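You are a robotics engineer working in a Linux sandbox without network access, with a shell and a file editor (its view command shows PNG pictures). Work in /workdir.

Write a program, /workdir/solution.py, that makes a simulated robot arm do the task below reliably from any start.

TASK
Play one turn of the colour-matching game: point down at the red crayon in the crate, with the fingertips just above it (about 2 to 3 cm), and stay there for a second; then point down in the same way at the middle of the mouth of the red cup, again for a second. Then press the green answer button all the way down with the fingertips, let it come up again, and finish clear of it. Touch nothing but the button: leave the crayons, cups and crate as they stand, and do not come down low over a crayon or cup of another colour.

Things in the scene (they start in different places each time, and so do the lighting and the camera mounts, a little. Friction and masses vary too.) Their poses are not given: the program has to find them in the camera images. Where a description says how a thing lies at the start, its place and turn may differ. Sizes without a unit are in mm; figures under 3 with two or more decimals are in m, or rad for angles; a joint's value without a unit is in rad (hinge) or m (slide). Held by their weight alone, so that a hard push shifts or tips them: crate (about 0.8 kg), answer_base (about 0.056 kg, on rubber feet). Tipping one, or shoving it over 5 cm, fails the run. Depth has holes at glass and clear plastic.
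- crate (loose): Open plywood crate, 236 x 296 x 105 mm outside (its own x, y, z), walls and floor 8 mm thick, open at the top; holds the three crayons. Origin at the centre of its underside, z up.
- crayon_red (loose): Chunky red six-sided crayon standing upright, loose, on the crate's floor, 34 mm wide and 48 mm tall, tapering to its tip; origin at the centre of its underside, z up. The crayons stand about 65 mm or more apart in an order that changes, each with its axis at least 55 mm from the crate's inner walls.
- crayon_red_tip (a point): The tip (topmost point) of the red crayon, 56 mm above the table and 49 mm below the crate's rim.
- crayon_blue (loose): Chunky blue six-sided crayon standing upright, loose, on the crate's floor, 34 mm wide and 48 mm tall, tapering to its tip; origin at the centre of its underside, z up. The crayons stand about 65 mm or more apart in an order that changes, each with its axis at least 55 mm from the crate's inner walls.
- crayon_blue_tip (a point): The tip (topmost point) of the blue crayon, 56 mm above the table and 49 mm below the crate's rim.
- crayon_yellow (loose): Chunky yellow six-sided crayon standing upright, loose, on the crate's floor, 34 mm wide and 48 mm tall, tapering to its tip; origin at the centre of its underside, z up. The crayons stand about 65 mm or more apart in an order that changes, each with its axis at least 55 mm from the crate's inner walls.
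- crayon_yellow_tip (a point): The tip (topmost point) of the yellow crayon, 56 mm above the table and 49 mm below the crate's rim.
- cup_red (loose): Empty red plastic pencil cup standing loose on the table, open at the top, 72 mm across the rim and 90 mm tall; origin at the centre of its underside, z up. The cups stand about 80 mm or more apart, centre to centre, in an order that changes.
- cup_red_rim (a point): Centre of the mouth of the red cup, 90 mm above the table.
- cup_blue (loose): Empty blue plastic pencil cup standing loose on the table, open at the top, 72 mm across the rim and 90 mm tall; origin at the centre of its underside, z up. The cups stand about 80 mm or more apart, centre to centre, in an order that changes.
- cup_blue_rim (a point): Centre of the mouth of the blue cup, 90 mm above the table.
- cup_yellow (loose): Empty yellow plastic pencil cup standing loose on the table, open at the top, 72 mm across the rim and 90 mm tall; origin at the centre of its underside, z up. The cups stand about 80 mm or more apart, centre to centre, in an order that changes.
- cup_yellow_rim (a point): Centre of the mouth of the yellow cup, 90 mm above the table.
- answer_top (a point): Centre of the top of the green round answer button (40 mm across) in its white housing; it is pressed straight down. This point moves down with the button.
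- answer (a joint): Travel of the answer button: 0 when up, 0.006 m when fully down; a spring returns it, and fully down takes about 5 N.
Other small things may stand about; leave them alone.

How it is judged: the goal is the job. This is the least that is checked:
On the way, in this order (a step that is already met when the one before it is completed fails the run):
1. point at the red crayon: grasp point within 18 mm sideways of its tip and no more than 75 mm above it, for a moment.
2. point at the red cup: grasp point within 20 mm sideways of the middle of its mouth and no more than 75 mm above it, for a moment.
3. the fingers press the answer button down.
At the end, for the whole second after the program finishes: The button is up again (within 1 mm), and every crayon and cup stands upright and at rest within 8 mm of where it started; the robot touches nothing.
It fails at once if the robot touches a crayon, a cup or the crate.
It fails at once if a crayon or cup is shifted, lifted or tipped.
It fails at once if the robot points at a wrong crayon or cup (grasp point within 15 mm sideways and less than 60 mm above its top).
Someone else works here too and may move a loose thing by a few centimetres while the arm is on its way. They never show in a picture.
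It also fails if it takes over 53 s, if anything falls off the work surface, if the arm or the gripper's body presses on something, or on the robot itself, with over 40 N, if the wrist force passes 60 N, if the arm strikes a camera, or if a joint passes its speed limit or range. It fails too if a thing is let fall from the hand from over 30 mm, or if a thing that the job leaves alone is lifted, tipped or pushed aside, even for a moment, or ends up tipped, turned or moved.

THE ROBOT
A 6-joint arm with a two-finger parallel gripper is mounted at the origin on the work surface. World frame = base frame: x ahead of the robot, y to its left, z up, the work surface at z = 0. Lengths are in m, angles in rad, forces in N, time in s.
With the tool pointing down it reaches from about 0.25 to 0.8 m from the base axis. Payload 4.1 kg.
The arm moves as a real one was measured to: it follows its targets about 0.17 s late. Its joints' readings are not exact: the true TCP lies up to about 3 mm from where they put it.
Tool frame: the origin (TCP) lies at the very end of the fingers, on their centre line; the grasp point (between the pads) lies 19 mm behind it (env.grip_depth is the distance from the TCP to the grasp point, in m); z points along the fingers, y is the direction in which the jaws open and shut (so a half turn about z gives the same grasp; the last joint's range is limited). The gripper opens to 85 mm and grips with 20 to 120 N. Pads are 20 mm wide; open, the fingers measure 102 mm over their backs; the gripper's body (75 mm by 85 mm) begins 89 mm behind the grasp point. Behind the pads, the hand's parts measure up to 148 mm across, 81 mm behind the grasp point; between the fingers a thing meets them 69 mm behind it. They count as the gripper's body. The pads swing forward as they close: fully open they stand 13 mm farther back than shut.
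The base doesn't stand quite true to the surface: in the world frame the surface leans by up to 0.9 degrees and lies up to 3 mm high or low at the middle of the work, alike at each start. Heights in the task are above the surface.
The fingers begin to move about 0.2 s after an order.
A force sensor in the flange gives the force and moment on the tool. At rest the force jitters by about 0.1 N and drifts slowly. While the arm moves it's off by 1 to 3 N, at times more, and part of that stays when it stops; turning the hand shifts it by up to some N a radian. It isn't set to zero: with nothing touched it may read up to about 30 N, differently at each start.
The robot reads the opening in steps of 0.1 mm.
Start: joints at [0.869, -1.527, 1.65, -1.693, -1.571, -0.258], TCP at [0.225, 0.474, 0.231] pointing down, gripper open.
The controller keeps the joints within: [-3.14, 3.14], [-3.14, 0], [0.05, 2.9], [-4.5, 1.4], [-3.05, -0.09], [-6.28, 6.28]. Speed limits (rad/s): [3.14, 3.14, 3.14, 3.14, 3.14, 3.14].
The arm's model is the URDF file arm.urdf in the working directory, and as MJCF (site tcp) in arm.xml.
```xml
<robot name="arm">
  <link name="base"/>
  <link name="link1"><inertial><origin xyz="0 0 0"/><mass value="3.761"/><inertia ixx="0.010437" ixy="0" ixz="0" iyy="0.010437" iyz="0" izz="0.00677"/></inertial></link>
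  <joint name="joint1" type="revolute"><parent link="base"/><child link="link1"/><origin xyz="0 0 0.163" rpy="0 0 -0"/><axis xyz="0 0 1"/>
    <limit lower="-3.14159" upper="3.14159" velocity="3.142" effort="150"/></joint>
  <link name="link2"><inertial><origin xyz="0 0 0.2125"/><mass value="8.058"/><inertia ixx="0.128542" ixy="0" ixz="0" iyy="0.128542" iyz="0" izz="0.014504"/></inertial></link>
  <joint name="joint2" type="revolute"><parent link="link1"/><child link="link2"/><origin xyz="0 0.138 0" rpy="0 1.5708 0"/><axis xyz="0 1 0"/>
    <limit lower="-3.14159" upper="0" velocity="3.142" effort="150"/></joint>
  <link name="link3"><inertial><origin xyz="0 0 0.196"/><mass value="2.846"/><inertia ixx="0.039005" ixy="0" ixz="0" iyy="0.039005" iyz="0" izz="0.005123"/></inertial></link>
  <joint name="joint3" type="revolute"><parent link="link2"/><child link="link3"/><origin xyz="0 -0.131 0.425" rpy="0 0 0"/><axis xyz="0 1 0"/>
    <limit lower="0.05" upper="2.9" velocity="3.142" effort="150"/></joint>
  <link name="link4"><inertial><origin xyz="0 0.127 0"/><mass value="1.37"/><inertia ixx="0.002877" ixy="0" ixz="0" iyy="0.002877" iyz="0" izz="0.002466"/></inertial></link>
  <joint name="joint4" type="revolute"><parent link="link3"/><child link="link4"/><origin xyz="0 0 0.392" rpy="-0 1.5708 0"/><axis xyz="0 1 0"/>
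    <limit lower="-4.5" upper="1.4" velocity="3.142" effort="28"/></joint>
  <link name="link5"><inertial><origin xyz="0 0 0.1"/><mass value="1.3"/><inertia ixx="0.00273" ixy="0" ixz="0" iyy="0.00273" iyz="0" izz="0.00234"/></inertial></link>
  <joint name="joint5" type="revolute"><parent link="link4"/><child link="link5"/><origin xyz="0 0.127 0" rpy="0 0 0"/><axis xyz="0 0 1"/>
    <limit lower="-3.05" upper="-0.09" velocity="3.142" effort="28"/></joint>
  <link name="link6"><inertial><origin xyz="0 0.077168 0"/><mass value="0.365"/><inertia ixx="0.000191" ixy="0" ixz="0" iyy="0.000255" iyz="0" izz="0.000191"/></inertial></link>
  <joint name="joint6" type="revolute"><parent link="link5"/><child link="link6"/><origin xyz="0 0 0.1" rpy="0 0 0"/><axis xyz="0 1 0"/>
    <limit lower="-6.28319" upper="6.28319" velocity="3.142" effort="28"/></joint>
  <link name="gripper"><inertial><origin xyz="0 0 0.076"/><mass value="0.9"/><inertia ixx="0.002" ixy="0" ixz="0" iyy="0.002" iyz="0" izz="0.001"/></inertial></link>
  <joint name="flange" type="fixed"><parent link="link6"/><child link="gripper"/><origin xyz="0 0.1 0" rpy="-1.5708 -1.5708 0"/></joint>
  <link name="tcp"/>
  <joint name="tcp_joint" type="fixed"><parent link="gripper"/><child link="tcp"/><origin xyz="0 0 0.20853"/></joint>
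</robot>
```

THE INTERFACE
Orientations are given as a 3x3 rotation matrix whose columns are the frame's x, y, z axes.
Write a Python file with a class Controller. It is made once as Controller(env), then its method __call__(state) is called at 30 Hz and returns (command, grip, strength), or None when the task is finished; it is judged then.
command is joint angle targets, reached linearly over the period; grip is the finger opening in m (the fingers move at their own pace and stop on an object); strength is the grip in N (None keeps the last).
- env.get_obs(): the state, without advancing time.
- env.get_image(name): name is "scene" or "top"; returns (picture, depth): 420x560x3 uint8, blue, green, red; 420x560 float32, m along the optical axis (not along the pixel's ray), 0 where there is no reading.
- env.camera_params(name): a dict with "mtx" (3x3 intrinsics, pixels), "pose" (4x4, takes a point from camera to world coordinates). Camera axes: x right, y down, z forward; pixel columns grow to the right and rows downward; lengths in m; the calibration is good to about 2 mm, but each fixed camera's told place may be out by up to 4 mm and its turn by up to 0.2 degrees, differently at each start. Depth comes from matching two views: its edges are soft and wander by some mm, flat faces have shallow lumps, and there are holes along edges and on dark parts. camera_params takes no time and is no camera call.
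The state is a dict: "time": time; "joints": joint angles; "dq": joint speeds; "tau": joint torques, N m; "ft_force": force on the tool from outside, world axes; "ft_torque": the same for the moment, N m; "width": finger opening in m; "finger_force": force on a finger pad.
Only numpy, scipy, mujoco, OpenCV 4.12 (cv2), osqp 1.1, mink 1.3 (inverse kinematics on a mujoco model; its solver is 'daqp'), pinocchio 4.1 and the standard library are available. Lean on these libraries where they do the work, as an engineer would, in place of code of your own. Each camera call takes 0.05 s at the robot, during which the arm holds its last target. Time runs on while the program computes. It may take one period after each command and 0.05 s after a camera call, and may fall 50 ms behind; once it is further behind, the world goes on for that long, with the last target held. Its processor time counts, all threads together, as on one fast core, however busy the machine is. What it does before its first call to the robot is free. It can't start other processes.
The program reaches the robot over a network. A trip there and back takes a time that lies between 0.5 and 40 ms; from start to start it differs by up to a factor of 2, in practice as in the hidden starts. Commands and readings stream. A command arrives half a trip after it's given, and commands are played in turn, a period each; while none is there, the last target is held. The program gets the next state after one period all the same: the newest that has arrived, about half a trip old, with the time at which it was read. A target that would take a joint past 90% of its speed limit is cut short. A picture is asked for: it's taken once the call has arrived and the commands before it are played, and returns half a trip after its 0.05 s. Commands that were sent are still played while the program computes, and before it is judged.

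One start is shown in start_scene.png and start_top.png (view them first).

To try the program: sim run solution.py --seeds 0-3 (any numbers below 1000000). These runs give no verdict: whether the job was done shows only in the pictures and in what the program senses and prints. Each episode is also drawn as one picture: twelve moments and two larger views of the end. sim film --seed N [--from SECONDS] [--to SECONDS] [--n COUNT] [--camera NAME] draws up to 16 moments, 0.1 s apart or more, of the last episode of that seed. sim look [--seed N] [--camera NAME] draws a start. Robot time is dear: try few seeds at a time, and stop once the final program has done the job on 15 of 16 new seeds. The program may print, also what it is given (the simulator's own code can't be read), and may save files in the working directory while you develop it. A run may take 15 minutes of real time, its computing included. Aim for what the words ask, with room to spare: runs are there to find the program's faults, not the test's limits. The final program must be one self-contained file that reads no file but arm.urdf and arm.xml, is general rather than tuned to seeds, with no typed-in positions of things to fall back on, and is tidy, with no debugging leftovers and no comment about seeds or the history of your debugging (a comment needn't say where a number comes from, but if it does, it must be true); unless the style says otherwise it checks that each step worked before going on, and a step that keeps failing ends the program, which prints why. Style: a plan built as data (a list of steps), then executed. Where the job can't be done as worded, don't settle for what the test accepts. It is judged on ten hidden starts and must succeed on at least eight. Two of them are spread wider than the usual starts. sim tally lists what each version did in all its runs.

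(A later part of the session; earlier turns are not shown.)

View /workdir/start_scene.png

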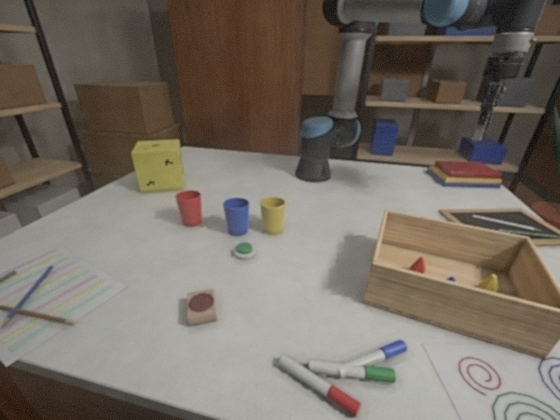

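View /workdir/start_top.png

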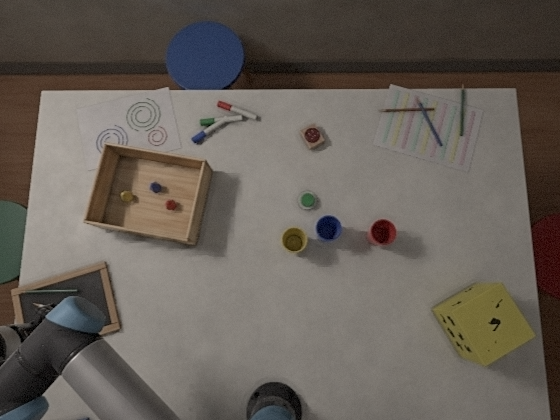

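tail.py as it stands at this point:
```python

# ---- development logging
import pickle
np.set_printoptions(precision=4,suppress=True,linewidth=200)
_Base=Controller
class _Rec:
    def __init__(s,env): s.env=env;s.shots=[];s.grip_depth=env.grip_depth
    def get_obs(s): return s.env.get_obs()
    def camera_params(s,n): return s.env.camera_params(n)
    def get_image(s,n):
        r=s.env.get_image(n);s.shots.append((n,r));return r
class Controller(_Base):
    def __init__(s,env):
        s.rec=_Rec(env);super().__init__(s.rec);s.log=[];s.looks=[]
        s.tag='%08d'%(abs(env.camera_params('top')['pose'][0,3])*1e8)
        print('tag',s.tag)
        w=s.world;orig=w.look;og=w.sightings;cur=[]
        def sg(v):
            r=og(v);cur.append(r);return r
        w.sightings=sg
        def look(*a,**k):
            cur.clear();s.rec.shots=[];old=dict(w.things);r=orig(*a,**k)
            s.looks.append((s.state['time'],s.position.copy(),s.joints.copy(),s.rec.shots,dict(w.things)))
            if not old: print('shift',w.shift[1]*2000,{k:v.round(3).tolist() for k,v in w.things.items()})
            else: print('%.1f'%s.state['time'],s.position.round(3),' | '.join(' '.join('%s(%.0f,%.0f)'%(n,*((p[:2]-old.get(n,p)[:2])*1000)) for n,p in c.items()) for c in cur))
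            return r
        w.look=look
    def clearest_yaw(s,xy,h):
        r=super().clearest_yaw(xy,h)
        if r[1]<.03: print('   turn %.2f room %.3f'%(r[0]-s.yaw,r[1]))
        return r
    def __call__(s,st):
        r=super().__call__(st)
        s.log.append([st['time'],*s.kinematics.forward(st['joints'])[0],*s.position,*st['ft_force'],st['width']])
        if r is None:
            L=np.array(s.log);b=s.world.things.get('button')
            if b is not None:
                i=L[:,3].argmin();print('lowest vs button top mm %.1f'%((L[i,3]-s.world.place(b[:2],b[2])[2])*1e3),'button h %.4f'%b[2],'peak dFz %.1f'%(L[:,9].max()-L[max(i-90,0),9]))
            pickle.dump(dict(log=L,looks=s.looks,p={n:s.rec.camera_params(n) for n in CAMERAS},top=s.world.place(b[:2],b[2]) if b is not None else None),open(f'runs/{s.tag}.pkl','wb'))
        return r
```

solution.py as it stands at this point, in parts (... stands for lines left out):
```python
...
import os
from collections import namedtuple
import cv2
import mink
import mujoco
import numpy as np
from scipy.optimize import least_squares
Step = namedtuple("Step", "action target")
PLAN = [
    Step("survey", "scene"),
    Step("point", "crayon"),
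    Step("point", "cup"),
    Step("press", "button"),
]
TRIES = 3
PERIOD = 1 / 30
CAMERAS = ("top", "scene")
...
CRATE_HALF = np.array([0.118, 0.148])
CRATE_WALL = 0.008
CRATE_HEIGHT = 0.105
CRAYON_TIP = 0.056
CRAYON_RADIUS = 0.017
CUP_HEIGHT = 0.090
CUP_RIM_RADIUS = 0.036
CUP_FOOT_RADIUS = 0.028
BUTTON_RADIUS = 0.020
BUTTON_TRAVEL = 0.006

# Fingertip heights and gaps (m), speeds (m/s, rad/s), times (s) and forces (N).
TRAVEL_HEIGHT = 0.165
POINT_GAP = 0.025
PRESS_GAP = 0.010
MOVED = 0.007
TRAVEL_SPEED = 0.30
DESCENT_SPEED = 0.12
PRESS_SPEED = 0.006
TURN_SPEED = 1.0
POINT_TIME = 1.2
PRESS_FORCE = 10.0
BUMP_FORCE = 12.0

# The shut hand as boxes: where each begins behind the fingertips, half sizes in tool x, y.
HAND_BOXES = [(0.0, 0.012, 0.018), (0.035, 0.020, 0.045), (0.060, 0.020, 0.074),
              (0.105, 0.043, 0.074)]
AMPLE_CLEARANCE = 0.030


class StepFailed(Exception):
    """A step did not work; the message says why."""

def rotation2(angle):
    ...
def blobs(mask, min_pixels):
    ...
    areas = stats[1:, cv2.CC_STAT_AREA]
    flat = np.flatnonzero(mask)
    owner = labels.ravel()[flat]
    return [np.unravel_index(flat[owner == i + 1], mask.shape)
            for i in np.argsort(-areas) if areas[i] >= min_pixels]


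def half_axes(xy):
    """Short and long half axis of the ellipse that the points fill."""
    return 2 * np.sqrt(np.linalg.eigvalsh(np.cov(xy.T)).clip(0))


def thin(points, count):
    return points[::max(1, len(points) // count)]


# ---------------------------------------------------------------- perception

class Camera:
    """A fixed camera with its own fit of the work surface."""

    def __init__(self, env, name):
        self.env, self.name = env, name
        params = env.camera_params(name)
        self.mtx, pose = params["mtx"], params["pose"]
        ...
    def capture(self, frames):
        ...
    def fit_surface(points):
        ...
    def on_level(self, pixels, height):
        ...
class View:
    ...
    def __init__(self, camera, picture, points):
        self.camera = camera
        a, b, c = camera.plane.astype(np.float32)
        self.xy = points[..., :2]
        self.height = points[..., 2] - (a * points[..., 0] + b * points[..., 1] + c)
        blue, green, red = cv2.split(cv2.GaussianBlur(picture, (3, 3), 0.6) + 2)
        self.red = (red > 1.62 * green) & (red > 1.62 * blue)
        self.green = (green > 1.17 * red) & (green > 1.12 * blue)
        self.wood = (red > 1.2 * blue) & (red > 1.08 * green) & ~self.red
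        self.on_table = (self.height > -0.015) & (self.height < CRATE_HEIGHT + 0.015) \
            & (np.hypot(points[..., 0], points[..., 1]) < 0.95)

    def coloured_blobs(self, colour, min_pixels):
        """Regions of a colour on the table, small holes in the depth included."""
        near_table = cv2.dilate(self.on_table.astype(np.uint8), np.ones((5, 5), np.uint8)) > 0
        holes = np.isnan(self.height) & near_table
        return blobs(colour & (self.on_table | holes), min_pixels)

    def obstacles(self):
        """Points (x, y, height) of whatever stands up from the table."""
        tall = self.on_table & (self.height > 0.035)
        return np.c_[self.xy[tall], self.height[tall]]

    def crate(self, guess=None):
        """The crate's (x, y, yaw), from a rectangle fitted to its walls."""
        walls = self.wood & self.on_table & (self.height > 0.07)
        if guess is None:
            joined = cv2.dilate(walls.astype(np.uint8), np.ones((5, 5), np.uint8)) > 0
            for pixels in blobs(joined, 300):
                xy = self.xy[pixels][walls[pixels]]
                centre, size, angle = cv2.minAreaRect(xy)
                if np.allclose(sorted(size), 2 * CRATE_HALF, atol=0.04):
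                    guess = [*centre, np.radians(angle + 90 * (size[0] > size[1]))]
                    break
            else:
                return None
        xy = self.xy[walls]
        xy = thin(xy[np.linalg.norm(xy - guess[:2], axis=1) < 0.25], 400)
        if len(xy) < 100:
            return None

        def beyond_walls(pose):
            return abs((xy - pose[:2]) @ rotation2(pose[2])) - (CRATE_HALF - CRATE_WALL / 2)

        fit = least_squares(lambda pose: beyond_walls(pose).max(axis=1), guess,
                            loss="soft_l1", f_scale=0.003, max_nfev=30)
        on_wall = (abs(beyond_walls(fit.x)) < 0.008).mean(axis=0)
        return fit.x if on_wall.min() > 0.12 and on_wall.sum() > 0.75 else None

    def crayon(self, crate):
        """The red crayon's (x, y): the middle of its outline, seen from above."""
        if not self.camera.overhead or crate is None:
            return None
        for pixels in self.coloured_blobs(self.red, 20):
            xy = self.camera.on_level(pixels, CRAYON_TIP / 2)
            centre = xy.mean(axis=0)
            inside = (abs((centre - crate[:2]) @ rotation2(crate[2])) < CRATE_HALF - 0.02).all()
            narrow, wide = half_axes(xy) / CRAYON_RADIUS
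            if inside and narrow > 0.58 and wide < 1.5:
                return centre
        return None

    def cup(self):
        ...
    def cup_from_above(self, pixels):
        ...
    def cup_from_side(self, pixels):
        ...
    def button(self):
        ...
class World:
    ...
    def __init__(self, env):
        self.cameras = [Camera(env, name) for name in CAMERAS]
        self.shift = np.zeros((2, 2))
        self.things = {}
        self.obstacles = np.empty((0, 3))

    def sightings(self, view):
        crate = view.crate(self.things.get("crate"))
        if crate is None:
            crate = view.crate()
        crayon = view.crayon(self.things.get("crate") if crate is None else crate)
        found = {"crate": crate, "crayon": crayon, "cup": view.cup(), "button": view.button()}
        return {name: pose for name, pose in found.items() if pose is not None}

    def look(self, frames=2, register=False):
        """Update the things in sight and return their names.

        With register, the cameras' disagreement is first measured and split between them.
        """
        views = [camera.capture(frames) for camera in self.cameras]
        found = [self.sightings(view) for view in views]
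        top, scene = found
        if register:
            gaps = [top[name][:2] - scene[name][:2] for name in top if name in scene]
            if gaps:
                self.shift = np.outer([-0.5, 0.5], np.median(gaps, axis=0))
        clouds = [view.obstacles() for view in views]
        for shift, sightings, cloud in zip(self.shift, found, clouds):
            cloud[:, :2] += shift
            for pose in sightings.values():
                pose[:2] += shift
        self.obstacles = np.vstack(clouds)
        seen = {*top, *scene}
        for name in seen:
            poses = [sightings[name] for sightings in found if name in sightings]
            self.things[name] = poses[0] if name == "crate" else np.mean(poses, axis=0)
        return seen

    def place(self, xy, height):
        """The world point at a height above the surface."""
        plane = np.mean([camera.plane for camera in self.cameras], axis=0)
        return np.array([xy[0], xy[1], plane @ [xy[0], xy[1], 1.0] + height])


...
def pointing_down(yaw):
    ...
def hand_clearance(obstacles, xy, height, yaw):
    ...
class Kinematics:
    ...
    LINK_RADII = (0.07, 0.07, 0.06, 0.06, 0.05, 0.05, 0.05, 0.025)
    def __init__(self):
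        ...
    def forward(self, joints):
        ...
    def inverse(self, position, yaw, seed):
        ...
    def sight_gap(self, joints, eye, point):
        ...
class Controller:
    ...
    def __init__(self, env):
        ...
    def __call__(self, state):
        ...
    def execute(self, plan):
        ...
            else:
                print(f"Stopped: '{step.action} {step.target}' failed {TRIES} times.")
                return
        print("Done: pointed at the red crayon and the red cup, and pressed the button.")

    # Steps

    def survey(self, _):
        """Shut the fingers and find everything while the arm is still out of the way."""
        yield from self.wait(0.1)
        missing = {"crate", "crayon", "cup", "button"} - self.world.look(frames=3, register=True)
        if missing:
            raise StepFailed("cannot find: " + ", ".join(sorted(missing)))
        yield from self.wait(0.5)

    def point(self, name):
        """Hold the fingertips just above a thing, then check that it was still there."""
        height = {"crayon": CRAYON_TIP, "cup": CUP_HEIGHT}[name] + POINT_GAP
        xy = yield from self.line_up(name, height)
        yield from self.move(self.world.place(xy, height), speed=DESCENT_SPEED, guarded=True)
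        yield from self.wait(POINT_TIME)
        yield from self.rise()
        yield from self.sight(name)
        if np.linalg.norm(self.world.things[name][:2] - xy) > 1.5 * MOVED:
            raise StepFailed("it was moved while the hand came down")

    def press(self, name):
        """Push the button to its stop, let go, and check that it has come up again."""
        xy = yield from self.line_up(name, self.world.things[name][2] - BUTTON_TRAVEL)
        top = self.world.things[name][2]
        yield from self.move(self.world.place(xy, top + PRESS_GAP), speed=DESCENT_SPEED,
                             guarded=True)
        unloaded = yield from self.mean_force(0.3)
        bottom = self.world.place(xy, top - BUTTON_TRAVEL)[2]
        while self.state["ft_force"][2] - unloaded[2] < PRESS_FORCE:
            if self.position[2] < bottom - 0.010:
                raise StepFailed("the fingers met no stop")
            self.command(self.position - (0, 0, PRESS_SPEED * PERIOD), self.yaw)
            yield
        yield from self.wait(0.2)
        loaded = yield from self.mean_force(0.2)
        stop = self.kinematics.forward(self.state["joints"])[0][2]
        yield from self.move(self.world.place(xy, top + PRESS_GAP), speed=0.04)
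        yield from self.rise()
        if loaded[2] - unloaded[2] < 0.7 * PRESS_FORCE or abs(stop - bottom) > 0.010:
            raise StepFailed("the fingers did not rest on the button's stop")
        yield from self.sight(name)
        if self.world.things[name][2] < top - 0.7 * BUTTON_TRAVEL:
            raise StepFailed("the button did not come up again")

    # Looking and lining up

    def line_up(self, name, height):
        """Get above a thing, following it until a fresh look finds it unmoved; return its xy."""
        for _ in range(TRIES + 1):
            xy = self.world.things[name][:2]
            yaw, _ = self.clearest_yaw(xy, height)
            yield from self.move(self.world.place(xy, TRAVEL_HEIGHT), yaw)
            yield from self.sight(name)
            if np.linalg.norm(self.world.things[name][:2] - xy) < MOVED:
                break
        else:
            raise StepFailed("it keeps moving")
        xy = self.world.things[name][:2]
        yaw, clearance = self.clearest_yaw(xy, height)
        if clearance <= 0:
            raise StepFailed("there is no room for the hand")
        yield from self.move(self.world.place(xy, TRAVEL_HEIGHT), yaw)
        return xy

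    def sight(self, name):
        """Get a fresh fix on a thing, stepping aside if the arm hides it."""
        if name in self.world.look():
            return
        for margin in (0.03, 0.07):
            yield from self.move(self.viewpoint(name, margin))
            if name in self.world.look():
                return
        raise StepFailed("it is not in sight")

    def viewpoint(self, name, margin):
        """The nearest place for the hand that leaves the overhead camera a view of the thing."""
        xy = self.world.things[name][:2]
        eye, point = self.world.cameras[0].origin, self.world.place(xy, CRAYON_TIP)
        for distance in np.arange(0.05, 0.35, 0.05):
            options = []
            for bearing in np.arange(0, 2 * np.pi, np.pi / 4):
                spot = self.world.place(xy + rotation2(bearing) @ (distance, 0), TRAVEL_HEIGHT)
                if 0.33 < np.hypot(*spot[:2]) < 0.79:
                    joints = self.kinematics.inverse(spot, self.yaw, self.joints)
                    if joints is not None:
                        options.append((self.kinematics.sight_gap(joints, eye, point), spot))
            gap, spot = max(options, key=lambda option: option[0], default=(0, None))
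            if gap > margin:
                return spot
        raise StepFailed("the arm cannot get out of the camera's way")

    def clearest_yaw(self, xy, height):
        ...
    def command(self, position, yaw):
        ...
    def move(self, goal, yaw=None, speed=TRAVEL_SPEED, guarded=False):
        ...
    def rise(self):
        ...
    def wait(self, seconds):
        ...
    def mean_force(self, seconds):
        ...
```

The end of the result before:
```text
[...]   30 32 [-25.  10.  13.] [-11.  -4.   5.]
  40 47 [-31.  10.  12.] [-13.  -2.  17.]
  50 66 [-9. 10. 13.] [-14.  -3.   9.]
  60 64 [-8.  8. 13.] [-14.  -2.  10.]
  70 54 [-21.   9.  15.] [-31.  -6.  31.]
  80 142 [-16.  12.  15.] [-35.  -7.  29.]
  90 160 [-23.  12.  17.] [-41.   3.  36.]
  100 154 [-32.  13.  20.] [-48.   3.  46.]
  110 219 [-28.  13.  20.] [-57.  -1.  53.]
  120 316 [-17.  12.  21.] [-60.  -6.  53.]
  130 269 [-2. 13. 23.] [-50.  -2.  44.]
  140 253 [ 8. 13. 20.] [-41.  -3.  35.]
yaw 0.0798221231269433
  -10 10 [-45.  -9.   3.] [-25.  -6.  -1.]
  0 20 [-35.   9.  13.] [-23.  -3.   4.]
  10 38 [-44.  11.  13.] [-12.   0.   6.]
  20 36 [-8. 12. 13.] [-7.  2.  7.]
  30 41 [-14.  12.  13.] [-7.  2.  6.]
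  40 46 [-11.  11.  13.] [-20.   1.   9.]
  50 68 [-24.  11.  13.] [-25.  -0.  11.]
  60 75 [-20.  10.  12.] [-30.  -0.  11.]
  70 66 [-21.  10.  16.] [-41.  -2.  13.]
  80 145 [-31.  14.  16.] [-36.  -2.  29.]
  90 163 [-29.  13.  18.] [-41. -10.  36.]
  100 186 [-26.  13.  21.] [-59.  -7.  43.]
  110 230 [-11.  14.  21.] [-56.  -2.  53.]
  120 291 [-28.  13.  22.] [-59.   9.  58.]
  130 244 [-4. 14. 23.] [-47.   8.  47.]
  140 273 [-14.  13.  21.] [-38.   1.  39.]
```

```bash
cd /workdir; python3 - <<'E'
s=open('solution.py').read()
s=s.replace('''HAND_BOXES = [(0.0, 0.012, 0.018), (0.035, 0.020, 0.045), (0.060, 0.020, 0.074),
              (0.105, 0.043, 0.074)]''','''HAND_BOXES = [(0.0, 0.012, 0.018), (0.060, 0.020, 0.035), (0.075, 0.020, 0.050),
              (0.090, 0.022, 0.074), (0.105, 0.043, 0.074)]''')
a=s.index('    def obstacles(self):');b=s.index('    def crate(self')
s=s[:a]+'''    def obstacles(self, earlier):
        """Per pixel, (x, y, height) of what stands up from the table, else NaN.

        Where the arm is in the way, the earlier map is kept.
        """
        tall = self.on_table & (self.height > 0.035)
        if not self.camera.overhead:
            # Seen from the side, soft depth edges smear far behind a thing.
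            x = np.nan_to_num(self.xy[..., 0], nan=-1.0)
            tall &= cv2.morphologyEx(x, cv2.MORPH_GRADIENT, np.ones((3, 3), np.uint8)) < 0.02
        fresh = np.where(tall[..., None], np.dstack([self.xy, self.height]), np.nan)
        hidden = grow(self.height > CRATE_HEIGHT + 0.025, 4)
        return np.where(hidden[..., None], earlier, fresh)

'''+s[b:]
s=s.replace('''def half_axes(''','''def grow(mask, pixels):
    return cv2.dilate(mask.astype(np.uint8), np.ones((2 * pixels + 1,) * 2, np.uint8)) > 0


def half_axes(''')
s=s.replace('''        near_table = cv2.dilate(self.on_table.astype(np.uint8), np.ones((5, 5), np.uint8)) > 0
        holes = np.isnan(self.height) & near_table
''','''        holes = np.isnan(self.height) & grow(self.on_table, 2)
''')
s=s.replace('''            joined = cv2.dilate(walls.astype(np.uint8), np.ones((5, 5), np.uint8)) > 0
            for pixels in blobs(joined, 300):''','''            for pixels in blobs(grow(walls, 2), 300):''')
s=s.replace('''        clouds = [view.obstacles() for view in views]
''','''        self.maps = [view.obstacles(earlier) for view, earlier in zip(views, self.maps)]
        clouds = [points[np.isfinite(points[..., 2])] for points in self.maps]
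''')
s=s.replace('''        self.things = {}
''','''        self.things = {}
        self.maps = [np.float32(np.nan)] * len(CAMERAS)
''')
s=s.replace("PRESS_SPEED = 0.006","PRESS_SPEED = 0.005")
open('solution.py','w').write(s)
t=open('tail.py').read()
t=t.replace("s.rec.shots,dict","[(n,(a,b.astype('f2'))) for n,(a,b) in dict(s.rec.shots).items()],dict")
t=t.replace("print('lowest vs button top mm %.1f'%((L[i,3]-s.world.place(b[:2],b[2])[2])*1e3)","print('height err mm %.1f'%((L[i,3]-s.world.place(b[:2],b[2])[2])*1e3+6.4)")
open('tail.py','w').write(t)
E
cat solution.py tail.py > dev.py; sim run dev.py --seeds 0-4
```

```text
seed 0: ran (29.06 s)
  peaks (forces smoothed over 0.04 s; joint_speed as a share of its limit): {'wrist_N': 19.7, 'joint_speed': 0.22}
  printed:
    tag 31180085
    shift [3.7128 0.9591] {'crate': [0.502, 0.303, 2.797], 'cup': [0.491, -0.273], 'crayon': [0.416, 0.253], 'button': [0.57, -0.184, 0.021]}
    3.3 [0.416 0.253 0.173] crate(-1,1) cup(-1,1) button(-0,0) | crate(3,-1) cup(-1,0) button(-0,-0)
    4.5 [0.316 0.253 0.173] crate(1,-1) crayon(-0,-0) cup(0,-0) button(0,-0) | crate(3,-1) cup(1,-2) button(0,0)
    9.3 [0.416 0.252 0.173] crate(-1,1) cup(-0,2) button(-0,0) | crate(3,1) cup(-0,-0) button(-0,-1)
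    10.5 [0.316 0.252 0.173] crate(1,-1) crayon(0,0) cup(0,-0) button(0,-0) | crate(4,-1) cup(1,-2) button(0,0)
    13.8 [ 0.491 -0.273  0.168] crate(-0,0) crayon(0,0) button(-0,-0) | crate(3,0) cup(-0,-0) button(0,0)
    17.0 [ 0.491 -0.273  0.168] crate(-0,-1) crayon(-0,0) button(0,-0) | crate(3,1) cup(0,-0) button(0,0)
    18.3 [ 0.57  -0.184  0.169] crate(0,0) crayon(0,0) | crate(3,1) cup(-1,0) button(0,0)
    27.5 [ 0.57  -0.184  0.169] crate(0,-0) crayon(0,-0) | crate(3,0) cup(0,-0) button(1,-0)
    Done: pointed at the red crayon and the red cup, and pressed the button.
    height err mm -3.8 button h 0.0214 peak dFz 17.7
seed 1: ran (27.3 s)
  peaks (forces smoothed over 0.04 s; joint_speed as a share of its limit): {'wrist_N': 19.06, 'joint_speed': 0.16}
  printed:
    tag 29672526
    shift [-6.0874  4.5603] {'button': [0.702, -0.04, 0.023], 'crayon': [0.659, 0.239], 'crate': [0.597, 0.272, 0.224], 'cup': [0.57, -0.379]}
    3.8 [0.659 0.239 0.165] crate(0,-0) crayon(-2,3) cup(2,-0) button(-1,0) | crate(2,-5) cup(-1,-0) button(1,-0)
    7.8 [0.658 0.242 0.165] crate(-0,-0) cup(1,-0) button(-1,0) | crate(2,-4) cup(-2,0) button(1,-0)
    9.1 [0.728 0.171 0.164] crate(-0,0) crayon(2,-3) cup(2,-0) button(-1,1) | crate(2,-4) cup(-2,0) button(2,-0)
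    12.4 [ 0.57  -0.379  0.158] crate(0,0) crayon(0,0) button(-1,0) | crate(3,-4) cup(-1,0) button(1,-0)
    15.8 [ 0.569 -0.379  0.158] crate(0,0) crayon(-0,-0) button(-1,0) | crate(2,-5) cup(-0,0) button(1,-0)
    18.1 [ 0.702 -0.04   0.162] crate(0,-0) crayon(0,-0) cup(3,-1) | crate(2,-5) cup(0,-0) button(1,-0)
    25.7 [ 0.704 -0.04   0.162] crate(-0,-0) crayon(0,0) cup(2,-0) | crate(2,-4) cup(-2,1) button(0,-0)
    Done: pointed at the red crayon and the red cup, and pressed the button.
    height err mm 4.4 button h 0.0220 peak dFz 17.2
seed 2: ran (30.77 s)
  peaks (forces smoothed over 0.04 s; joint_speed as a share of its limit): {'wrist_N': 19.47, 'joint_speed': 0.16}
  printed:
    tag 30639537
    shift [ 4.1096 -3.0296] {'crate': [0.542, 0.177, 2.822], 'button': [0.713, -0.085, 0.022], 'cup': [0.467, -0.396], 'crayon': [0.626, 0.243]}
    3.6 [0.626 0.243 0.168] crate(-0,0) cup(1,0) button(-1,-0) | crate(4,-1) cup(-1,0) button(-0,-0)
    5.1 [0.733 0.137 0.168] crate(-0,-1) crayon(-0,-0) cup(0,-1) button(-0,0) | crate(4,-1) button(1,-0)
    10.0 [0.626 0.242 0.168] crate(0,1) cup(0,1) button(-0,0) | crate(4,-1) cup(-1,1) button(0,-0)
    11.5 [0.733 0.136 0.168] crate(-0,-1) crayon(0,-0) cup(0,-1) button(-0,-0) | crate(4,-1) cup(-1,-0) button(0,-0)
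    15.0 [ 0.467 -0.396  0.161] crate(1,1) crayon(-0,0) button(-0,-0) | crate(4,-0) cup(-0,0) button(0,-0)
    18.3 [ 0.467 -0.396  0.161] crate(-0,0) crayon(0,-0) button(-0,0) | crate(4,-1) cup(-0,-0) button(0,-0)
    20.8 [ 0.713 -0.086  0.165] crate(-0,-0) crayon(0,0) cup(1,-0) | crate(4,-1) cup(0,-0) button(0,0)
    29.1 [ 0.713 -0.085  0.165] crate(-0,-0) crayon(-0,0) cup(1,-0) | crate(4,-1) button(0,0)
    Done: pointed at the red crayon and the red cup, and pressed the button.
    height err mm 0.6 button h 0.0221 peak dFz 17.2
seed 3: ran (30.29 s)
  peaks (forces smoothed over 0.04 s; joint_speed as a share of its limit): {'wrist_N': 21.87, 'joint_speed': 0.39}
  printed:
    tag 31965537
    shift [-1.7313 -3.771 ] {'crate': [0.462, 0.269, 0.468], 'cup': [0.504, -0.142], 'crayon': [0.383, 0.33], 'button': [0.563, -0.025, 0.022]}
    2.5 [0.383 0.33  0.167] crate(-1,1) cup(0,0) button(0,-0) | crate(2,-1) cup(0,-1) button(1,1)
    3.8 [0.283 0.33  0.167] crate(1,-1) crayon(-0,-0) cup(0,0) button(-0,-0) | crate(3,-2) cup(0,-0) button(0,0)
    8.6 [0.382 0.33  0.167] crate(-1,1) cup(-0,0) button(-0,-0) | crate(2,-1) cup(-0,-1) button(-0,0)
    9.9 [0.282 0.33  0.167] crate(1,-1) crayon(0,0) cup(-0,1) button(-0,-0) | crate(3,-2) cup(-0,-0) button(1,0)
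    13.1 [ 0.504 -0.142  0.165] crate(-0,-0) crayon(0,0) button(-0,-0) | crate(2,-1) button(-0,0)
    14.5 [ 0.398 -0.248  0.164] crate(-0,-0) crayon(0,0) cup(0,-0) button(0,-1) | crate(2,-1) cup(0,-1) button(0,0)
    18.9 [ 0.504 -0.142  0.165] crate(0,0) crayon(-0,-0) button(-1,-0) | crate(2,-1) cup(0,-1) button(-1,0)
    20.3 [ 0.563 -0.025  0.166] crate(0,0) crayon(0,0) | crate(2,-1) button(1,0)
    28.7 [ 0.564 -0.024  0.166] crate(-0,-0) crayon(-0,0) | crate(2,-1) button(0,-0)
    Done: pointed at the red crayon and the red cup, and pressed the button.
    height err mm 0.6 button h 0.0217 peak dFz 20.4
seed 4: ran (27.76 s)
  peaks (forces smoothed over 0.04 s; joint_speed as a share of its limit): {'wrist_N': 20.04, 'joint_speed': 0.19}
  printed:
    tag 29736317
    shift [-0.9093 -2.2991] {'cup': [0.497, -0.146], 'crayon': [0.56, 0.12], 'button': [0.681, 0.007, 0.022], 'crate': [0.523, 0.194, 0.083]}
    3.7 [0.56  0.12  0.165] crate(0,-0) cup(1,0) button(-0,-1) | crate(2,-2) cup(-0,0) button(-0,0)
    5.1 [0.666 0.014 0.164] crate(-0,1) crayon(0,-0) | crate(2,-2) cup(-0,-0) button(1,0)
    10.0 [0.56  0.12  0.165] crate(1,-1) cup(1,1) button(-0,-1) | crate(3,-2) cup(0,0) button(0,0)
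    11.4 [0.666 0.014 0.164] crate(0,0) crayon(0,0) | crate(2,-2) cup(-0,0) button(0,0)
    13.1 [ 0.497 -0.146  0.163] crate(-0,1) crayon(-0,0) button(-0,-0) | crate(2,-2) cup(-0,0) button(-0,-0)
    16.3 [ 0.497 -0.146  0.163] crate(0,-0) crayon(0,-0) button(-0,-0) | crate(2,-3) cup(-0,-0) button(1,0)
       turn 0.94 room 0.025
    18.3 [0.681 0.007 0.164] crate(-0,-0) crayon(-0,-0) | crate(2,-2) cup(0,-0) button(0,0)
       turn 0.00 room 0.025
    26.2 [0.681 0.007 0.164] crate(-0,-0) crayon(0,0) | crate(2,-1) cup(0,-0) button(0,-0)
    Done: pointed at the red crayon and the red cup, and pressed the button.
    height err mm 2.8 button h 0.0216 peak dFz 17.8
seed 0 drawn, picture: /workdir/pics/film_13_0.png
seed 1 drawn, picture: /workdir/pics/film_13_1.png
seed 2 drawn, picture: /workdir/pics/film_13_2.png
seed 3 drawn, picture: /workdir/pics/film_13_3.png
seed 4 drawn, picture: /workdir/pics/film_13_4.png
5 run
```

```bash
cd /workdir; cat > c.py <<'E'
import pickle,numpy as np,cv2
import solution as S
np.set_printoptions(precision=2,suppress=True,linewidth=200)
class Env:
    def __init__(s,d): s.d=d;s.i=0
    def camera_params(s,n): return s.d[n+'_p']
    def get_image(s,n): s.i+=1; return s.d[n][s.i%4]
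for k in range(6):
    e=Env(pickle.load(open(f'data/{k}.pkl','rb')));w=S.World(e);w.look(3,True);cr=w.things['crate']
    for c in w.cameras:
        v=c.capture(2);im=cv2.GaussianBlur(e.d[c.name][0][0].astype('f4'),(3,3),.6)+2;b,g,r=cv2.split(im)
        loc=abs((v.xy-cr[:2])@S.rotation2(cr[2]));inn=(loc<S.CRATE_HALF+.005).all(-1)
        m=inn&(v.height>.07)&(v.height<.12);f=inn&(v.height<.015)
        y=~inn&(v.height>.07)&(v.height<.1)&(v.xy[...,0]>.38)&(g>1.5*b)&~v.red
        q=lambda a:np.percentile(a,[2,50,98])
        die=(v.xy[...,1]<-.4)&(v.xy[...,1]>-.8)&(v.xy[...,0]>0)&(v.height>.1)
        print(k,c.name,'wall r/g',q((r/g)[m]),'r/b',q((r/b)[m]),'k',q(((g-b)/(r-b))[m]),'floor r/g',q((r/g)[f]),'yellow',q((r/g)[y]),q(((g-b)/(r-b))[y]),'die',np.percentile(v.height[die],95).round(3),np.median(v.xy[die],0))
E
python3 c.py
```

```text
0 top wall r/g [1.09 1.15 1.28] r/b [1.23 1.41 1.92] k [0.53 0.56 0.59] floor r/g [1.07 1.18 1.29] yellow [1.08 1.1  1.14] [0.79 0.81 0.83] die 0.152 [ 0.25 -0.53]
0 scene wall r/g [1.09 1.15 1.27] r/b [1.25 1.45 1.84] k [0.53 0.58 0.61] floor r/g [1.03 1.15 1.36] yellow [1.05 1.07 1.12] [0.82 0.86 0.88] die 0.152 [ 0.29 -0.52]
1 top wall r/g [1.08 1.14 1.29] r/b [1.26 1.54 2.22] k [0.58 0.63 0.68] floor r/g [1.04 1.14 1.26] yellow [1.06 1.09 1.11] [0.84 0.85 0.86] die 0.153 [ 0.24 -0.53]
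1 scene wall r/g [1.09 1.14 1.18] r/b [1.31 1.5  1.69] k [0.6  0.63 0.68] floor r/g [1.04 1.12 1.16] yellow [1.05 1.06 1.07] [0.87 0.88 0.89] die 0.151 [ 0.3  -0.52]
2 top wall r/g [1.09 1.16 1.34] r/b [1.24 1.45 2.12] k [0.51 0.55 0.58] floor r/g [1.1  1.19 1.35] yellow [1.15 1.17 1.25] [0.67 0.69 0.69] die 0.153 [ 0.25 -0.54]
2 scene wall r/g [1.12 1.16 1.28] r/b [1.35 1.5  1.96] k [0.55 0.58 0.63] floor r/g [1.04 1.16 1.43] yellow [1.14 1.21 1.56] [0.39 0.68 0.71] die 0.151 [ 0.3  -0.52]
3 top wall r/g [1.09 1.16 1.28] r/b [1.23 1.42 1.91] k [0.52 0.55 0.58] floor r/g [1.05 1.18 1.3 ] yellow [1.13 1.16 1.24] [0.7  0.71 0.74] die 0.153 [ 0.25 -0.53]
3 scene wall r/g [1.1  1.16 1.28] r/b [1.26 1.49 2.  ] k [0.55 0.57 0.59] floor r/g [1.05 1.16 1.27] yellow [1.12 1.15 1.47] [0.48 0.74 0.76] die 0.15 [ 0.29 -0.52]
4 top wall r/g [1.09 1.15 1.38] r/b [1.22 1.41 2.22] k [0.49 0.54 0.57] floor r/g [1.09 1.18 1.3 ] yellow [1.13 1.17 1.26] [0.7  0.73 0.75] die 0.153 [ 0.24 -0.53]
4 scene wall r/g [1.12 1.16 1.27] r/b [1.31 1.46 1.79] k [0.51 0.55 0.59] floor r/g [1.04 1.16 1.3 ] yellow [1.12 1.16 1.2 ] [0.72 0.75 0.76] die 0.151 [ 0.3  -0.52]
5 top wall r/g [1.1  1.15 1.31] r/b [1.27 1.45 2.17] k [0.53 0.58 0.61] floor r/g [1.11 1.17 1.25] yellow [1.14 1.17 1.28] [0.67 0.72 0.74] die 0.153 [ 0.24 -0.54]
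5 scene wall r/g [1.1  1.15 1.23] r/b [1.29 1.45 1.78] k [0.55 0.59 0.64] floor r/g [1.06 1.15 1.22] yellow [1.13 1.16 1.23] [0.68 0.73 0.74] die 0.152 [ 0.29 -0.52]
/workdir/c.py:17: RuntimeWarning: divide by zero encountered in divide
  print(k,c.name,'wall r/g',q((r/g)[m]),'r/b',q((r/b)[m]),'k',q(((g-b)/(r-b))[m]),'floor r/g',q((r/g)[f]),'yellow',q((r/g)[y]),q(((g-b)/(r-b))[y]),'die',np.percentile(v.height[die],95).round(3),np.median(v.xy[die],0))
/workdir/c.py:17: RuntimeWarning: invalid value encountered in divide
  print(k,c.name,'wall r/g',q((r/g)[m]),'r/b',q((r/b)[m]),'k',q(((g-b)/(r-b))[m]),'floor r/g',q((r/g)[f]),'yellow',q((r/g)[y]),q(((g-b)/(r-b))[y]),'die',np.percentile(v.height[die],95).round(3),np.median(v.xy[die],0))
```

```bash
cd /workdir; python3 - <<'E'
s=open('solution.py').read()
def rep(a,b):
    global s
    assert s.count(a)==1,a
    s=s.replace(a,b)
rep("        self.wood = (red > 1.2 * blue) & (red > 1.08 * green) & ~self.red\n","")
rep('''            & (np.hypot(points[..., 0], points[..., 1]) < 0.95)
''','''            & (np.hypot(points[..., 0], points[..., 1]) < 1.0)
        self.hidden = grow(self.height > CRATE_HEIGHT + 0.025, 4)
''')
rep('''        hidden = grow(self.height > CRATE_HEIGHT + 0.025, 4)
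        return np.where(hidden[''','''        return np.where(self.hidden[''')
a=s.index('    def crate(self');b=s.index('    def crayon(self')
s=s[:a]+'''    def crate(self, guess=None):
        """The crate's (x, y, yaw), from a rectangle fitted to its rim, which tops the cups."""
        rim = self.on_table & ~self.hidden & (self.height > CUP_HEIGHT + 0.002)
        if guess is not None:
            pose = fit_crate(self.xy[rim], guess)
            if pose is not None:
                return pose
        for pixels in blobs(grow(rim, 4), 500):
            centre, size, angle = cv2.minAreaRect(self.xy[pixels][rim[pixels]])
            if np.allclose(sorted(size), 2 * CRATE_HALF, atol=0.08):
                for turn in (0, 90) if size[0] < size[1] else (90, 0):
                    pose = fit_crate(self.xy[rim], np.array([*centre, np.radians(angle + turn)]))
                    if pose is not None:
                        return pose
        return None

'''+s[b:]
rep('''class Camera:''','''def fit_crate(xy, guess):
    """The pose (x, y, yaw) that puts the crate's walls on the points, or None."""
    xy = thin(xy[np.linalg.norm(xy - guess[:2], axis=1) < 0.24], 400)
    if len(xy) < 100:
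        return None

    def beyond_walls(pose):
        return abs((xy - pose[:2]) @ rotation2(pose[2])) - (CRATE_HALF - CRATE_WALL / 2)

    fit = least_squares(lambda pose: beyond_walls(pose).max(axis=1), guess,
                        loss="soft_l1", f_scale=0.003, max_nfev=30)
    on_wall = abs(beyond_walls(fit.x)) < 0.010
    good = on_wall.mean(axis=0).min() > 0.12 and on_wall.any(axis=1).mean() > 0.85
    return fit.x if good else None


class Camera:''')
rep('''        if crate is None:
            crate = view.crate()
''','')
rep('''    def look(self, frames=2, register=False):
        """Update the things in sight and return their names.

        With register, the cameras' disagreement is first measured and split between them.
        """''','''    def look(self, frames=2, register=False, hand_low=False):
        """Update the things in sight and return their names.

        With register, the cameras' disagreement is first measured and split between them.
        With hand_low, the obstacles are not updated, as the fingers would count as one.
        """''')
rep('''        self.maps = [view.obstacles(earlier) for view, earlier in zip(views, self.maps)]
''','''        if not hand_low:
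            self.maps = [view.obstacles(earlier) for view, earlier in zip(views, self.maps)]
''')
rep('''    def place(self''','''    def distance(self, name, xy):
        """How far from xy a thing was last seen."""
        return np.linalg.norm(self.things[name][:2] - xy)

    def place(self''')
rep("TRAVEL_HEIGHT = 0.165\n","TRAVEL_HEIGHT = 0.165\nVIEWPOINT_HEIGHT = 0.21\nLAST_LOOK_GAP = 0.045\n")
rep("MOVED = 0.007\n","LINED_UP = 0.007\nMOVED = 0.010\n")
rep("rotation2(bearing) @ (distance, 0), TRAVEL_HEIGHT)","rotation2(bearing) @ (distance, 0), VIEWPOINT_HEIGHT)")
a=s.index('    def survey(');b=s.index('    def sight(self')
s=s[:a]+'''    def survey(self, _):
        """Shut the fingers and find everything; if the arm may hide something, swing it away."""
        yield from self.wait(0.1)
        self.world.look(frames=3, register=True)
        missing = {"crate", "crayon", "cup", "button"} - set(self.world.things)
        if missing:
            yield from self.move(np.append(rotation2(0.25) @ self.position[:2], self.position[2]))
            raise StepFailed("cannot find: " + ", ".join(sorted(missing)))

    def point(self, name):
        """Hold the fingertips just above a thing, then check that it was still there."""
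        height = {"crayon": CRAYON_TIP, "cup": CUP_HEIGHT}[name] + POINT_GAP
        xy = yield from self.line_up(name, height)
        yield from self.descend(name, xy, height)
        yield from self.wait(POINT_TIME)
        yield from self.check_in_place(name, xy)

    def press(self, name):
        """Push the button to its stop, let go, and check that it has come up again."""
        xy = yield from self.line_up(name, self.world.things[name][2] - BUTTON_TRAVEL)
        top = self.world.things[name][2]
        bottom = self.world.place(xy, top - BUTTON_TRAVEL)[2]
        yield from self.descend(name, xy, top + PRESS_GAP)
        unloaded = yield from self.mean_force(0.3)
        while self.state["ft_force"][2] - unloaded[2] < PRESS_FORCE:
            if self.position[2] < bottom - 1.5 * HEIGHT_DOUBT:
                raise StepFailed("the fingers met no stop")
            self.command(self.position - (0, 0, PRESS_SPEED * PERIOD), self.yaw)
            yield
        yield from self.wait(0.2)
        loaded = yield from self.mean_force(0.2)
        stop = self.kinematics.forward(self.state["joints"])[0][2]
        yield from self.move(self.world.place(xy, top + PRESS_GAP), speed=RELEASE_SPEED)
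        if loaded[2] - unloaded[2] < 0.7 * PRESS_FORCE or abs(stop - bottom) > HEIGHT_DOUBT:
            raise StepFailed("the fingers did not rest on the button's stop")
        yield from self.check_in_place(name, xy)
        if self.world.things[name][2] < top - 0.7 * BUTTON_TRAVEL:
            raise StepFailed("the button did not come up again")

    # Looking and lining up

    def line_up(self, name, height):
        """Get above a thing, following it until a fresh look finds it unmoved; return its xy."""
        for _ in range(TRIES + 1):
            xy = self.world.things[name][:2]
            yaw, _ = self.clearest_yaw(xy, height)
            yield from self.move(self.world.place(xy, TRAVEL_HEIGHT), yaw)
            yield from self.sight(name)
            if self.world.distance(name, xy) < LINED_UP:
                break
        else:
            raise StepFailed("it keeps moving")
        xy = self.world.things[name][:2]
        yaw, clearance = self.clearest_yaw(xy, height)
        if clearance <= 0:
            raise StepFailed("there is no room for the hand")
        yield from self.move(self.world.place(xy, TRAVEL_HEIGHT), yaw)
        return xy

    def descend(self, name, xy, height):
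        """Come down to a height, with a last look at the thing and the crate on the way."""
        crate = self.world.things["crate"][:2]
        if height + LAST_LOOK_GAP < TRAVEL_HEIGHT - 0.01:
            yield from self.move(self.world.place(xy, height + LAST_LOOK_GAP),
                                 speed=DESCENT_SPEED, guarded=True)
            self.world.look(hand_low=True)
            if max(self.world.distance(name, xy), self.world.distance("crate", crate)) > MOVED:
                raise StepFailed("something was moved while the hand came down")
        yield from self.move(self.world.place(xy, height), speed=DESCENT_SPEED, guarded=True)

    def check_in_place(self, name, xy):
        """Rise, and confirm that the thing stands where the hand came down."""
        yield from self.rise()
        yield from self.sight(name)
        if self.world.distance(name, xy) > MOVED:
            raise StepFailed("it was no longer under the fingers")

'''+s[b:]
rep("MOVED = 0.010\n","MOVED = 0.010\nHEIGHT_DOUBT = 0.010\n")
rep("PRESS_SPEED = 0.005\n","PRESS_SPEED = 0.005\nRELEASE_SPEED = 0.04\n")
rep("# Fingertip heights and gaps (m),","# Fingertip heights, gaps and tolerances (m),")
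open('solution.py','w').write(s)
E
cat > r.py <<'E'
import pickle,glob,sys,numpy as np,time
import solution as S
np.set_printoptions(precision=3,suppress=True,linewidth=200)
class Env:
    def camera_params(s,n): return s.d['p'][n]
    def get_image(s,n): a,b=dict(s.d['looks'][s.k][3])[n]; return a,b.astype('f4')
for f in sys.argv[1:]:
    e=Env();e.d=pickle.load(open(f,'rb'));e.k=0;w=S.World(e);print(f,w.look(1,True),w.shift[1]*2000)
    ref=dict(w.things)
    for e.k in range(len(e.d['looks'])):
        out=[]
        for c,sh in zip(w.cameras,w.shift):
            r=w.sightings(c.capture(1));out.append(' '.join('%s(%.0f,%.0f)'%(n,*((p[:2]+sh-ref[n][:2])*1e3)) for n,p in r.items()))
        print('  ',' | '.join(out))
E
python3 r.py runs/*.pkl
```

```text
runs/29672526.pkl {'cup', 'crate', 'crayon', 'button'} [-7.181  5.184]
   crate(0,0) crayon(0,0) cup(2,-0) button(-1,0) | crate(0,-5) cup(-2,0) button(1,0)
   crate(-0,-1) crayon(-2,2) cup(2,-0) button(-1,-0) | crate(-0,-5) cup(-2,1) button(1,-0)
   crate(-1,-1) cup(2,-0) button(-1,-0) | crate(0,-5) cup(-2,1) button(1,-0)
   crate(-0,-0) crayon(-0,-0) cup(2,-1) button(-1,-0) | crate(0,-5) cup(-2,1) button(1,-0)
   crate(-0,0) crayon(-0,-0) button(-1,0) | crate(0,-5) cup(-2,1) button(0,-0)
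   crate(0,-0) crayon(-0,-0) button(-1,-0) | crate(0,-5) cup(-3,2) button(0,-0)
   crate(-0,-1) crayon(-0,-1) cup(2,-0) | crate(0,-5) cup(-2,1) button(1,0)
   crate(0,-0) crayon(-0,-1) cup(2,-0) | crate(-0,-5) cup(-2,1) button(0,-0)
runs/29736317.pkl {'cup', 'crate', 'crayon', 'button'} [-0.934 -1.897]
   crate(0,0) crayon(0,0) cup(0,0) button(0,-0) | crate(2,-1) cup(0,0) button(-0,0)
   crate(-0,0) cup(1,0) button(-1,-1) | crate(2,-1) cup(-0,0) button(0,1)
   crate(-0,-0) crayon(-0,-0) | crate(2,-1) cup(-0,0) button(0,0)
   crate(-0,0) cup(1,0) button(0,-0) | crate(2,-1) cup(-0,0) button(-0,0)
   crate(0,-1) crayon(0,-0) | crate(1,-1) cup(-0,1) button(1,1)
   crate(-0,0) crayon(-0,-0) button(0,-0) | crate(1,-1) cup(-0,1) button(0,0)
   crate(1,0) crayon(0,0) button(-0,-0) | crate(2,-2) cup(-0,0) button(1,1)
   crate(0,0) crayon(0,-0) | crate(2,-1) cup(-0,0) button(1,1)
   crate(1,0) crayon(0,-0) | crate(1,-2) cup(-0,-0) button(1,0)
runs/30565643.pkl {'cup', 'crate', 'crayon', 'button'} [-4.083 -0.947]
   crate(-0,0) crayon(0,0) cup(1,0) button(-0,-0) | crate(-0,-1) cup(-1,0) button(0,0)
   crate(-0,-1) cup(1,-0) button(0,-0) | crate(0,-2) cup(-1,-0) button(1,1)
   crate(-1,0) crayon(-1,0) cup(1,0) button(-0,-0) | crate(0,-1) cup(-1,-0) button(1,1)
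   crate(-1,-1) cup(0,0) button(-0,-0) | crate(0,-2) cup(-1,-0) button(1,1)
   crate(-1,0) crayon(0,-0) cup(1,0) button(-1,-0) | crate(0,-2) cup(-1,0) button(0,0)
   crate(-0,-0) crayon(-0,0) button(-0,0) | crate(0,-2) cup(-1,-0) button(1,0)
   crate(-0,1) crayon(0,0) button(-0,0) | crate(0,-2) cup(-1,-1) button(1,0)
   crate(-1,0) crayon(0,-0) | crate(0,-1) cup(-1,-1) button(1,1)
   crate(-0,0) crayon(-0,0) | crate(0,-2) cup(-1,0) button(1,0)
runs/30639537.pkl {'cup', 'crate', 'crayon', 'button'} [ 3.185 -2.668]
   crate(-0,-0) crayon(0,0) cup(1,0) button(0,-0) | crate(2,-1) cup(-1,0) button(0,0)
   crate(1,0) cup(1,0) button(0,0) | crate(3,-1) cup(-1,1) button(-1,0)
   crate(0,-0) crayon(-0,-0) cup(1,-1) button(-0,-0) | crate(3,-1) cup(-1,1) button(-0,0)
   crate(1,0) cup(2,-0) button(0,-0) | crate(3,-1) cup(-0,1) button(-0,0)
   crate(-0,-1) crayon(0,-1) cup(1,-1) button(-0,-0) | crate(3,-1) cup(-1,0) button(-0,0)
   crate(1,1) crayon(-1,0) button(0,-0) | crate(3,-1) cup(-1,1) button(-1,-0)
   crate(0,0) crayon(-0,-0) button(0,-0) | crate(3,-1) cup(-1,1) button(-0,-0)
   crate(0,1) crayon(-0,-0) cup(1,-1) | crate(2,-1) cup(-0,-1) button(-1,0)
   crate(-0,0) crayon(-0,-0) cup(1,-1) | crate(2,-2) cup(-1,1) button(0,1)
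runs/31180085.pkl {'cup', 'crate', 'crayon', 'button'} [3.71  1.407]
   crate(0,0) crayon(0,0) cup(0,0) button(0,-0) | crate(2,-0) cup(-0,-0) button(0,0)
   crate(-0,0) cup(-1,1) button(-0,-0) | crate(3,0) cup(-0,0) button(0,-0)
   crate(0,-0) crayon(0,-0) cup(-0,0) button(-0,-0) | crate(2,0) cup(-0,0) button(1,1)
   crate(0,1) cup(-1,1) button(-0,-0) | crate(3,0) cup(-0,-0) button(-0,-0)
   crate(0,-0) crayon(0,-0) cup(-0,0) button(-0,-0) | crate(3,0) cup(0,-1) button(-1,-0)
   crate(0,-0) crayon(0,-0) button(-0,-0) | crate(3,-0) cup(-0,-0) button(0,0)
   crate(-0,-1) crayon(0,0) button(-0,-0) | crate(2,-0) cup(0,-1) button(1,1)
   crate(1,-1) crayon(-0,0) | crate(2,0) cup(-1,0) button(1,1)
   crate(1,0) crayon(0,0) | crate(2,0) cup(0,-0) button(1,0)
runs/31965537.pkl {'cup', 'crate', 'crayon', 'button'} [-1.706 -2.758]
   crate(0,0) crayon(0,0) cup(0,0) button(0,-1) | crate(1,-0) cup(0,-0) button(-0,1)
   crate(-1,2) cup(-0,0) button(1,-1) | crate(1,0) cup(-0,0) button(1,1)
   crate(1,-0) crayon(-0,-0) cup(0,-0) button(0,-1) | crate(2,0) cup(-0,0) button(1,1)
   crate(-0,1) cup(-0,-0) button(0,-1) | crate(2,0) button(-0,1)
   crate(1,0) crayon(-0,-0) cup(-0,0) button(1,-1) | crate(2,0) cup(-0,0) button(1,1)
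   crate(0,-0) crayon(-0,0) button(0,-1) | crate(1,0) button(0,1)
   crate(0,0) crayon(-0,0) cup(-0,-0) button(1,-1) | crate(2,0) cup(0,-0) button(1,1)
   crate(0,1) crayon(-0,0) button(0,-1) | crate(2,0) button(-0,1)
   crate(0,0) crayon(0,0) | crate(1,0) cup(-0,-0) button(1,1)
   crate(1,-0) crayon(-0,-0) | crate(2,0) button(2,1)
```

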